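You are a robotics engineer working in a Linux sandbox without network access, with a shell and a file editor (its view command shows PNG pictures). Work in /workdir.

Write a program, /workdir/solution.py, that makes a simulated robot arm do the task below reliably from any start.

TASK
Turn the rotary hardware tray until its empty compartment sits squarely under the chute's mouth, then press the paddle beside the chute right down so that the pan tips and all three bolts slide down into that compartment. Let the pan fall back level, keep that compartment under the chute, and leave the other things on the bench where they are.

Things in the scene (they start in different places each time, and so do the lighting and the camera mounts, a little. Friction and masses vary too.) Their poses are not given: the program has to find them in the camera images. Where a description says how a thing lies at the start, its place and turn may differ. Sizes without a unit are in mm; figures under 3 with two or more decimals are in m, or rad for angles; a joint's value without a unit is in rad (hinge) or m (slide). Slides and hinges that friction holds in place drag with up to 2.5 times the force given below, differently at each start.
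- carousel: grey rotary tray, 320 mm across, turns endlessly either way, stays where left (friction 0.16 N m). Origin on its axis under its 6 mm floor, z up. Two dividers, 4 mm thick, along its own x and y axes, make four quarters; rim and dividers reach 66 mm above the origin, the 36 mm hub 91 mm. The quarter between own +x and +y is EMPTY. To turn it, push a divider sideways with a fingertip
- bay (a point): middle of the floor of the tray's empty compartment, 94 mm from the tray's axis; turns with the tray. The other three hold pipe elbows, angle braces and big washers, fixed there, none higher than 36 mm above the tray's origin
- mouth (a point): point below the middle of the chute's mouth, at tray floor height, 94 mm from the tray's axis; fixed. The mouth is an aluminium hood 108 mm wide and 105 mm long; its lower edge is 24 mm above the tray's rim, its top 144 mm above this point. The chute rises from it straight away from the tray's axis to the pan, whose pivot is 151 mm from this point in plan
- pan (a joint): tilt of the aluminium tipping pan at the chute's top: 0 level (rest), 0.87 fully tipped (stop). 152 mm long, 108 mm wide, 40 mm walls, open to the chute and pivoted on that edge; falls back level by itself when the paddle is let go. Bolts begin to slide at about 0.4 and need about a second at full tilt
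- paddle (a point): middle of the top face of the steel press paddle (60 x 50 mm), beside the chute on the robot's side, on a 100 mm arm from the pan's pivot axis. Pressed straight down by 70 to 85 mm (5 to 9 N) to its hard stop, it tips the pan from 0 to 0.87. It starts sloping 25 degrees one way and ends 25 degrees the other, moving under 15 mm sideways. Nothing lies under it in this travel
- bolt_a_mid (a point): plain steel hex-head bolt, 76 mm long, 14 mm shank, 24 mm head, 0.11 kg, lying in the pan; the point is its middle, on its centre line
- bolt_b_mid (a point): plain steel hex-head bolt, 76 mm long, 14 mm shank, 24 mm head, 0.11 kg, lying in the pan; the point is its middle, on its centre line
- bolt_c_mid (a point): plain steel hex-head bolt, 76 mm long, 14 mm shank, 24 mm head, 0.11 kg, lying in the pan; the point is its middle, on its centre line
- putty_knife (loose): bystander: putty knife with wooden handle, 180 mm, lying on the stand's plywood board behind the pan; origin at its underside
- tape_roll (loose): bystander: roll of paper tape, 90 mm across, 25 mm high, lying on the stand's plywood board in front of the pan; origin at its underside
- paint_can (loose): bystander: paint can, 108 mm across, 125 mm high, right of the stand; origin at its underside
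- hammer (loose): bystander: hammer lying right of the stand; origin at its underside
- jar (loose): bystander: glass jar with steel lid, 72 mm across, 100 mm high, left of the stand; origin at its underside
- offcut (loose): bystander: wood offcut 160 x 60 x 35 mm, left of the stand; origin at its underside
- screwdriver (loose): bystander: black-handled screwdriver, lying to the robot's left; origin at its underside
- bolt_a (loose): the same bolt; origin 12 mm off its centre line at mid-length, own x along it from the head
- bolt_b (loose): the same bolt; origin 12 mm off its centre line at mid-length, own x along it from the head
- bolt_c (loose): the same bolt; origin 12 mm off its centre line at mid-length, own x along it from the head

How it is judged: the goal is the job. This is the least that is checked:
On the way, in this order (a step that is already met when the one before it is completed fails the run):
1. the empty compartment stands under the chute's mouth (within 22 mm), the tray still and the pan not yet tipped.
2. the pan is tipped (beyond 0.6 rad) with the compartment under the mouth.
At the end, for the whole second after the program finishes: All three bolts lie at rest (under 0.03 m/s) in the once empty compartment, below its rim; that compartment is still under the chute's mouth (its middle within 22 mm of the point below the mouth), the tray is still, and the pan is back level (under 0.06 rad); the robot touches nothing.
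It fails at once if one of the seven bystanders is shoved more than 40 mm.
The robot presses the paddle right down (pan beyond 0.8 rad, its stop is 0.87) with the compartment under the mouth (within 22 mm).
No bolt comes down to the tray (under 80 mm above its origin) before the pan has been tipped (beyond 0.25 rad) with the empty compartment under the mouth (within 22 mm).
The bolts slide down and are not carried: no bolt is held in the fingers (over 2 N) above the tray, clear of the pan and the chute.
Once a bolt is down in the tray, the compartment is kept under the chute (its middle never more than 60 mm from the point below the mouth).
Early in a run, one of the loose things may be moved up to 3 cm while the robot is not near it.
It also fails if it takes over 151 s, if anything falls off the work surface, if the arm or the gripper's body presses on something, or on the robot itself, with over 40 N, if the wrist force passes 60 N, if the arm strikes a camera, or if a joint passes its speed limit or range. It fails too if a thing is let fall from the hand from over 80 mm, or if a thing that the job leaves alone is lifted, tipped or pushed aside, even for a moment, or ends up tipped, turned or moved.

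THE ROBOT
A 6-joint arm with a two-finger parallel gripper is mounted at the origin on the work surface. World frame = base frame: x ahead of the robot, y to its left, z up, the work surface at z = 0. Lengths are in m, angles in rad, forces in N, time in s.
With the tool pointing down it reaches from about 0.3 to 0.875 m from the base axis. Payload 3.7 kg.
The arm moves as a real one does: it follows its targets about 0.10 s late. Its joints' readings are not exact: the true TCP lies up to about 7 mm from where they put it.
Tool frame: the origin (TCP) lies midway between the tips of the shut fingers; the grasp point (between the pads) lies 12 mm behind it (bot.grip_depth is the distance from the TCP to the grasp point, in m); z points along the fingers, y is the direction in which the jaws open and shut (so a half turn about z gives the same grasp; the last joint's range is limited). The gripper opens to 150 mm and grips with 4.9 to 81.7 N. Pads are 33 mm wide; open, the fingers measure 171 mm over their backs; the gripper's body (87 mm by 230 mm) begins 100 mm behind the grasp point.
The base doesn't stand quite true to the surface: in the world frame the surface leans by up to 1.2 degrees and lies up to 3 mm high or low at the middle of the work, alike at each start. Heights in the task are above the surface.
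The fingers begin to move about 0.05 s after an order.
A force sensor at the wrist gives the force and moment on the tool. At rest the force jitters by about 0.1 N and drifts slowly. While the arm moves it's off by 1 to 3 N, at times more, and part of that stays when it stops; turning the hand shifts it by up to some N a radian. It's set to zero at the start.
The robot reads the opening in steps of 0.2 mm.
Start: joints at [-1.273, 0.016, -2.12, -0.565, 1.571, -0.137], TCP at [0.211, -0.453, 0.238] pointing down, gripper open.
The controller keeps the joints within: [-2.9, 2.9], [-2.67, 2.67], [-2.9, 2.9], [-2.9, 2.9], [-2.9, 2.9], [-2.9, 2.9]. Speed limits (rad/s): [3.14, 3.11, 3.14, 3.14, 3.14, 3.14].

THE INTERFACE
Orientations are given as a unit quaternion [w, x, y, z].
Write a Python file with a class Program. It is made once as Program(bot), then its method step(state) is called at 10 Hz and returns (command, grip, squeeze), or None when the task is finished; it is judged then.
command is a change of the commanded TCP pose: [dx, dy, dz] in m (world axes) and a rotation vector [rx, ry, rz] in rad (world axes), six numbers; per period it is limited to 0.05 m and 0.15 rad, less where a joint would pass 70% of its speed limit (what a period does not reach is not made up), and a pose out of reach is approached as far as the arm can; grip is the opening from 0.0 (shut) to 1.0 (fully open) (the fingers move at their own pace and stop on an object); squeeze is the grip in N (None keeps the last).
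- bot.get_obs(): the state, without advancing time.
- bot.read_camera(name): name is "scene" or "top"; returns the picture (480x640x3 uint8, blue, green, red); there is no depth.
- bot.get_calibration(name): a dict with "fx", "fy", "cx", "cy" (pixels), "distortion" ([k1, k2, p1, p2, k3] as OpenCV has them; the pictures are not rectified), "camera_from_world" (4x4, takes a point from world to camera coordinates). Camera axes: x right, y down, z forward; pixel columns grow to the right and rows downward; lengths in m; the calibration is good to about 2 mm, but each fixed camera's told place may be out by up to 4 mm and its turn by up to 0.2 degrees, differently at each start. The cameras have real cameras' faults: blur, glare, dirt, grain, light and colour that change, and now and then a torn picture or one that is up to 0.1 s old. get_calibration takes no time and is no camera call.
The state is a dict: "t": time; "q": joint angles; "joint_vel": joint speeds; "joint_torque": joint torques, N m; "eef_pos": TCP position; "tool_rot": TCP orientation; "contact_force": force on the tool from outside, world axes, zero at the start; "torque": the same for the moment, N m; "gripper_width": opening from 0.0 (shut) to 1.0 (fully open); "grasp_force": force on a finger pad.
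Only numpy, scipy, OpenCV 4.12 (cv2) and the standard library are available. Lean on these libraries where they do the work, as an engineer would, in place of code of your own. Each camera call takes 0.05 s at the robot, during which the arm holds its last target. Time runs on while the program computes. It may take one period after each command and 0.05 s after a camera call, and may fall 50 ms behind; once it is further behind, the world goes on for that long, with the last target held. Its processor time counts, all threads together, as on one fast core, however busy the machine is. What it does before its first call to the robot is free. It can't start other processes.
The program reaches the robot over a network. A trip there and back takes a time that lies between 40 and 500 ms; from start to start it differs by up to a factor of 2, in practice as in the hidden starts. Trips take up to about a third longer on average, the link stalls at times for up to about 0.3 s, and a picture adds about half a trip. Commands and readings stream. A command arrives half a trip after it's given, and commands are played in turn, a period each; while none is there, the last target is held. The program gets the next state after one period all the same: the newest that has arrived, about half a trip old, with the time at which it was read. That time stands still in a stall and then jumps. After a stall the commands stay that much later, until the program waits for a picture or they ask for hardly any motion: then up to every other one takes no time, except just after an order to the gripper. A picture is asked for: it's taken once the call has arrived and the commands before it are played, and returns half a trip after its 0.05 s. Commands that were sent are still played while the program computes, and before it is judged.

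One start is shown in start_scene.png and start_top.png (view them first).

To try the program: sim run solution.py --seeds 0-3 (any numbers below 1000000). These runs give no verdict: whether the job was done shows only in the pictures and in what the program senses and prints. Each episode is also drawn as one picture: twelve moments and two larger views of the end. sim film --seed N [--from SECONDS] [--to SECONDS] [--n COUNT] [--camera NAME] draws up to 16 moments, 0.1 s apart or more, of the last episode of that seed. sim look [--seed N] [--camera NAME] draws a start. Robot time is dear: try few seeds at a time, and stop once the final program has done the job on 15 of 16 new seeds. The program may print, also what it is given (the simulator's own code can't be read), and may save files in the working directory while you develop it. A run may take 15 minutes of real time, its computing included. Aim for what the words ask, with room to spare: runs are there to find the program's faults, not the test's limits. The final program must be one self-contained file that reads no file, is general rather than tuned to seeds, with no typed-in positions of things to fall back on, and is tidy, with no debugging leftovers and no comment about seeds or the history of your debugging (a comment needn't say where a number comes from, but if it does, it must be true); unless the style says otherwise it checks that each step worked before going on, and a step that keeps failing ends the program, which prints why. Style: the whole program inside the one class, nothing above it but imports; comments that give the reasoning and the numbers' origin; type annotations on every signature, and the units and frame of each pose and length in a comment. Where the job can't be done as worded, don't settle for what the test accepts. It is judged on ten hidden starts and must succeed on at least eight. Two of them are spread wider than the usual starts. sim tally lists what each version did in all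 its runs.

View /workdir/start_scene.png

View /workdir/start_top.png

```bash
cd /workdir; ls -la; sim --help; sim run --help; sim look --help; sim film --help; nproc; python3 -c "import cv2,scipy;print(cv2.__version__,scipy.__version__)"
```

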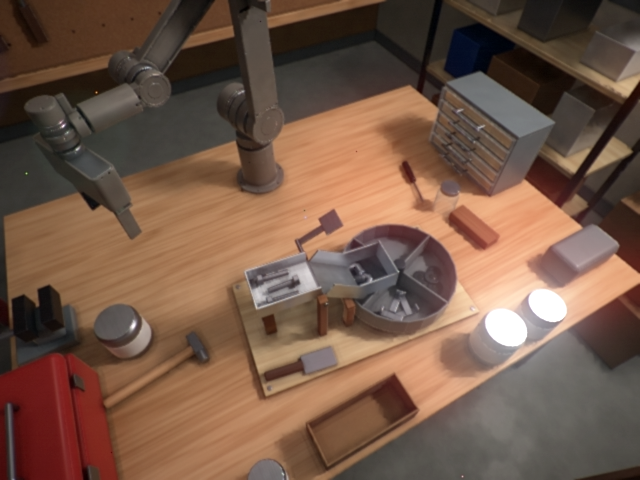

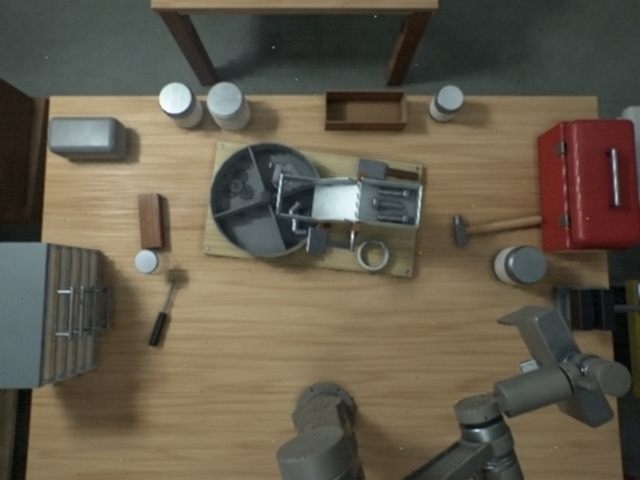

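```text
total 704
drwxr-xr-x  3 agent agent   4096 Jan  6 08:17 .
drwxr-xr-x 23 root  root    4096 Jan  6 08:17 ..
drwxr-xr-x  2 agent agent   4096 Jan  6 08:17 pics
-rw-r--r--  1 agent agent 364699 Jan  1  1970 start_scene.png
-rw-r--r--  1 agent agent 336119 Jan  1  1970 start_top.png
usage: sim [-h] {run,look,film,tally} ...

positional arguments:
  {run,look,film,tally}

options:
  -h, --help            show this help message and exit
usage: sim run [-h] [--seeds SEEDS] [--film] program

positional arguments:
  program

options:
  -h, --help     show this help message and exit
  --seeds SEEDS
  --film
usage: sim look [-h] [--seed SEED] [--camera CAMERA]

options:
  -h, --help       show this help message and exit
  --seed SEED
  --camera CAMERA
usage: sim film [-h] [--seed SEED] [--from START] [--to STOP] [--n N]
                [--camera CAMERA]

options:
  -h, --help       show this help message and exit
  --seed SEED
  --from START
  --to STOP
  --n N
  --camera CAMERA
4
4.12.0 1.16.1
```

```bash
cd /workdir; mkdir -p data dev; cat > dev/grab.py <<'E'
import numpy as np, pickle, time, os
class Program:
    def __init__(s,bot):
        s.bot=bot
        d={'cal':{n:bot.get_calibration(n) for n in('scene','top')},'obs':bot.get_obs(),'im':{'scene':[],'top':[]},'t':[]}
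        for i in range(3):
            for n in('scene','top'):
                d['im'][n].append(bot.read_camera(n)); d['t'].append(bot.get_obs()['t'])
        k=len([f for f in os.listdir('/workdir/data') if f.startswith('g')])
        pickle.dump(d,open('/workdir/data/g%03d.pkl'%k,'wb'))
        print(k,d['t'])
        if k==0: print(d['cal'],d['obs'],bot.grip_depth,[a for a in dir(bot) if a[0]!='_'])
    def step(s,st): return None
E
sim run dev/grab.py --seeds 0; ls pics data; sim look --seed 1; sim tally
python3 -c "
import cv2
a=cv2.imread('start_top.png')[120:300,190:440];b=cv2.imread('start_scene.png')[190:400,220:490]
cv2.imwrite('dev/a.png',cv2.resize(a,None,fx=5,fy=5,interpolation=cv2.INTER_CUBIC));cv2.imwrite('dev/b.png',cv2.resize(b,None,fx=5,fy=5,interpolation=cv2.INTER_CUBIC))"
```

View /workdir/dev/a.png

View /workdir/dev/b.png

```text
seed 0: ran (4.99 s)
  peaks (forces smoothed over 0.04 s; joint_speed as a share of its limit): {'wrist_N': 0.04, 'joint_speed': 0.0}
  printed:
    0 [0.425, 1.0417, 1.675, 2.2417, 2.8667, 3.45]
    {'scene': {'fx': 392.82, 'fy': 392.22, 'cx': 321.86, 'cy': 243.25, 'distortion': array([-0.05363,  0.0599 ,  0.00045,  0.00134, -0.0205 ]), 'camera_from_world': array([[ 0.50811789,  0.86127961, -0.00369453, -0.24825164],
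           [ 0.69272207, -0.4112177 , -0.59248303, -0.23339159],
           [-0.5118128 ,  0.29849194, -0.80557446,  1.44092398],
           [ 0.        ,  0.        ,  0.        ,  1.        ]])}, 'top': {'fx': 439.7733333333333, 'fy': 439.7733333333333, 'cx': 319.5, 'cy': 239.5, 'distortion': array([-0.05,  0.06,  0.  ,  0.  ,  0.  ]), 'camera_from_world': array([[-5.90097572e-03, -9.99982583e-01,  1.09468906e-04,
            -6.61781875e-04],
           [-9.95565181e-01,  5.86462992e-03, -9.38912981e-02,
             4.94538144e-01],
           [ 9.38890208e-02, -6.63033701e-04, -9.95582449e-01,
             1.24926483e+00],
           [ 0.00000000e+00,  0.00000000e+00,  0.00000000e+00,
             1.00000000e+00]])}} {'t': 0.0, 'q': array([-1.27280709,  0.01619487, -2.11963405, -0.56426938,  1.5707947 ,
           -0.13680596]), 'joint_vel': array([ 0.00190422, -0.00369081, -0.00312779, -0.00115792, -0.00260113,
            0.00015666]), 'joint_torque': array([ 2.18901783e-01, -2.09249024e+01,  1.83861913e+01, -4.79187784e+00,
            1.42054529e-02,  1.51540566e-03]), 'eef_pos': array([ 0.21057647, -0.45329417,  0.23826973]), 'tool_rot': array([-2.46616765e-04,  8.42978191e-01, -5.37947603e-01, -2.91208724e-04]), 'contact_force': array([0., 0., 0.]), 'torque': array([-3.97707729e-05, -5.59587480e-04,  3.38500286e-04]), 'grasp_force': 0.0, 'gripper_width': 1.0004666666666668} 0.0115 ['PlanningError', 'get_calibration', 'get_obs', 'grip_depth', 'read_camera']
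1 run
data:
g000.pkl

pics:
picture: /workdir/pics/look_1.png
version 1, dev/grab.py: 1 runs, on seeds 0; peak wrist force 0 N, highest fall 0 mm, largest shift of a thing to be left alone 0 mm
The program as it stands hasn't run.
```

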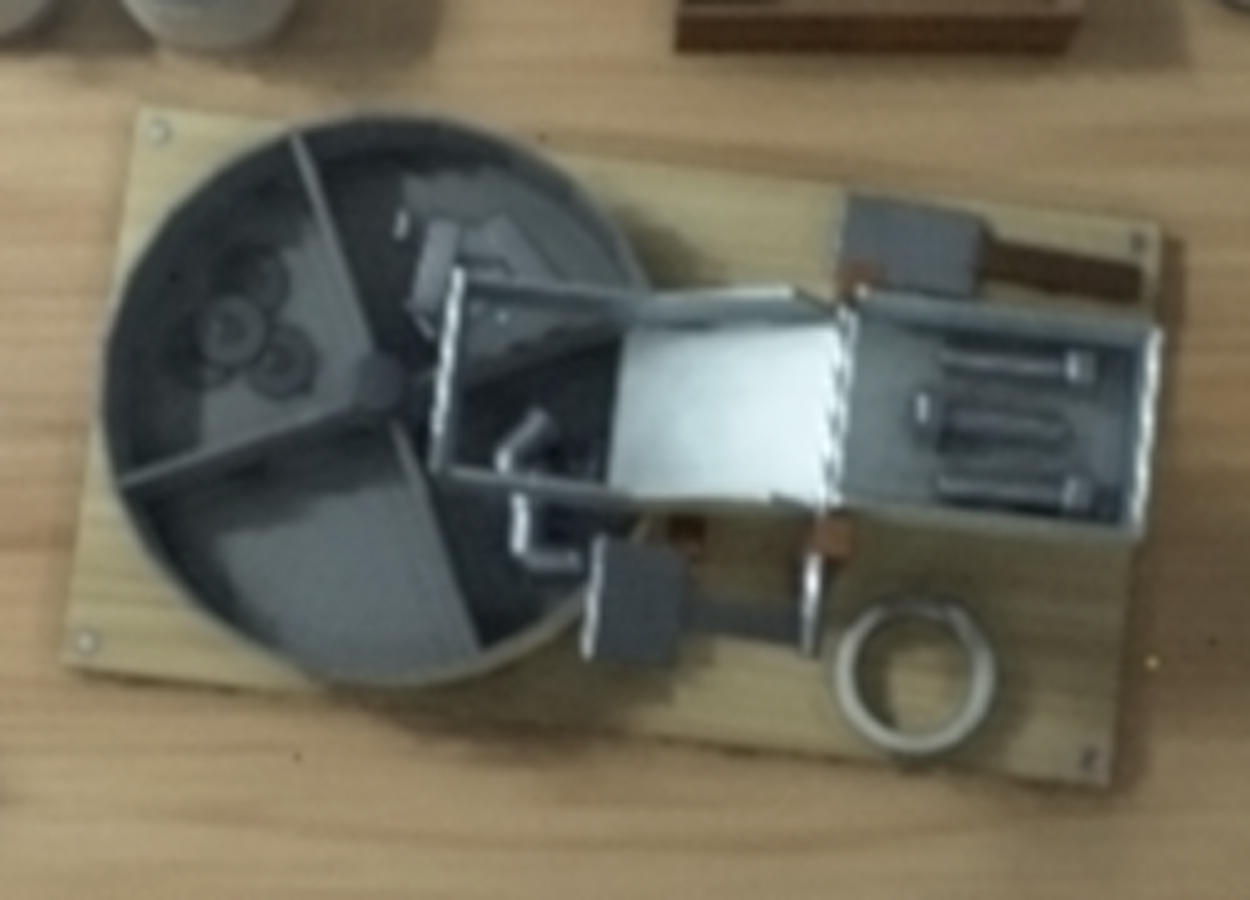

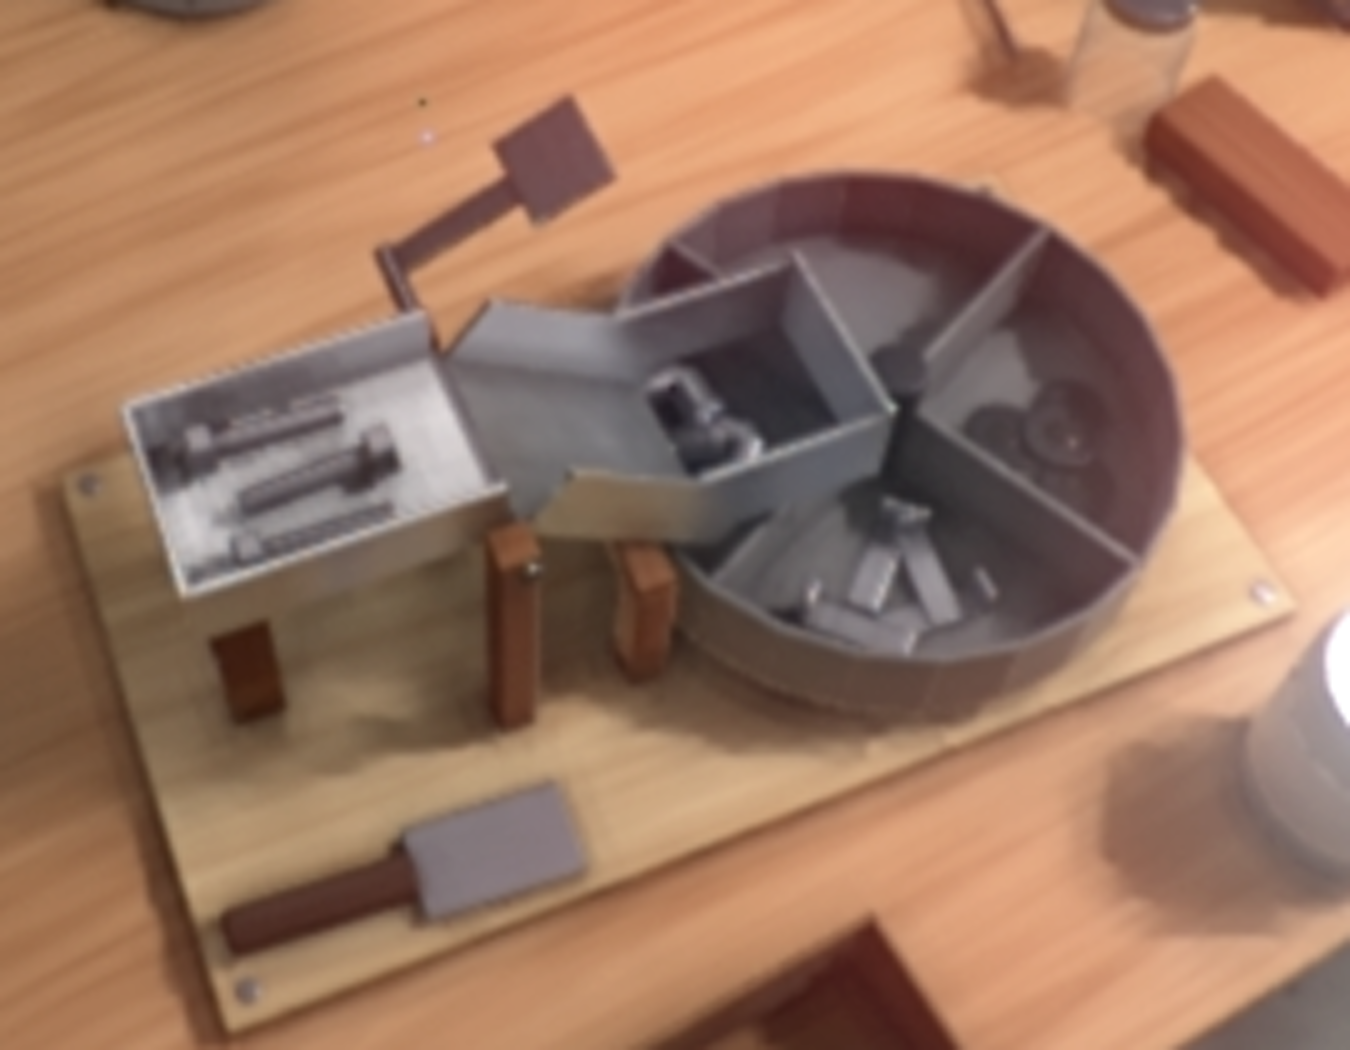

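```bash
cd /workdir; sed -i 's/range(3)/range(2)/' dev/grab.py; for s in 1 2 3 4 5 6 7 8 9 10 11; do sim run dev/grab.py --seeds $s | grep -A1 printed | tail -1; done
cat > dev/mont.py <<'E'
import pickle,cv2,numpy as np,glob
D=[pickle.load(open(f,'rb')) for f in sorted(glob.glob('data/g*.pkl'))]
for n,(y0,y1,x0,x1) in(('top',(80,320,150,490)),('scene',(160,420,180,540))):
    T=[cv2.resize(d['im'][n][0][y0:y1,x0:x1],None,fx=1.5,fy=1.5,interpolation=cv2.INTER_CUBIC) for d in D]
    cv2.imwrite(f'dev/m_{n}.png',np.vstack([np.hstack(T[i:i+3]) for i in range(0,12,3)]))
for d in D:
    for n in('top','scene'):
        M=d['cal'][n]['camera_from_world'];print(n,(-M[:3,:3].T@M[:3,3]).round(3),end=' ')
    print()
E
python3 dev/mont.py
```

View /workdir/dev/m_top.png

View /workdir/dev/m_scene.png

```text
    1 [0.4083, 1.075, 1.6833, 2.3]
    2 [0.375, 0.9333, 1.4833, 2.15]
    3 [0.5167, 1.2, 1.8833, 2.625]
    4 [0.575, 1.375, 2.2833, 3.1083]
    5 [0.6167, 1.5583, 2.2667, 3.2]
    6 [0.35, 0.95, 1.5583, 2.0833]
    7 [0.6, 1.275, 2.0, 2.625]
    8 [0.4667, 1.1333, 1.7667, 2.2]
    9 [0.6417, 1.4417, 2.2083, 3.0]
    10 [0.5167, 1.3417, 2.15, 2.9333]
    11 [0.525, 1.25, 1.9083, 2.6083]
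top [ 0.375 -0.003  1.29 ] scene [ 1.025 -0.312  1.022] 
top [0.36  0.007 1.313] scene [ 1.027 -0.334  0.985] 
top [0.37  0.025 1.316] scene [ 1.045 -0.308  1.009] 
top [0.383 0.008 1.317] scene [ 1.044 -0.324  1.01 ] 
top [ 0.361 -0.006  1.317] scene [ 1.041 -0.298  1.008] 
top [0.369 0.02  1.304] scene [ 1.03  -0.326  1.008] 
top [ 0.397 -0.007  1.305] scene [ 1.026 -0.32   1.014] 
top [ 3.570e-01 -1.000e-03  1.297e+00] scene [ 1.019 -0.331  0.984] 
top [0.391 0.017 1.307] scene [ 1.057 -0.314  0.983] 
top [0.368 0.006 1.317] scene [ 1.034 -0.306  0.995] 
top [ 3.960e-01 -1.000e-03  1.322e+00] scene [ 1.028 -0.309  1.006] 
top [ 0.368 -0.     1.323] scene [ 1.02  -0.296  1.008]
```

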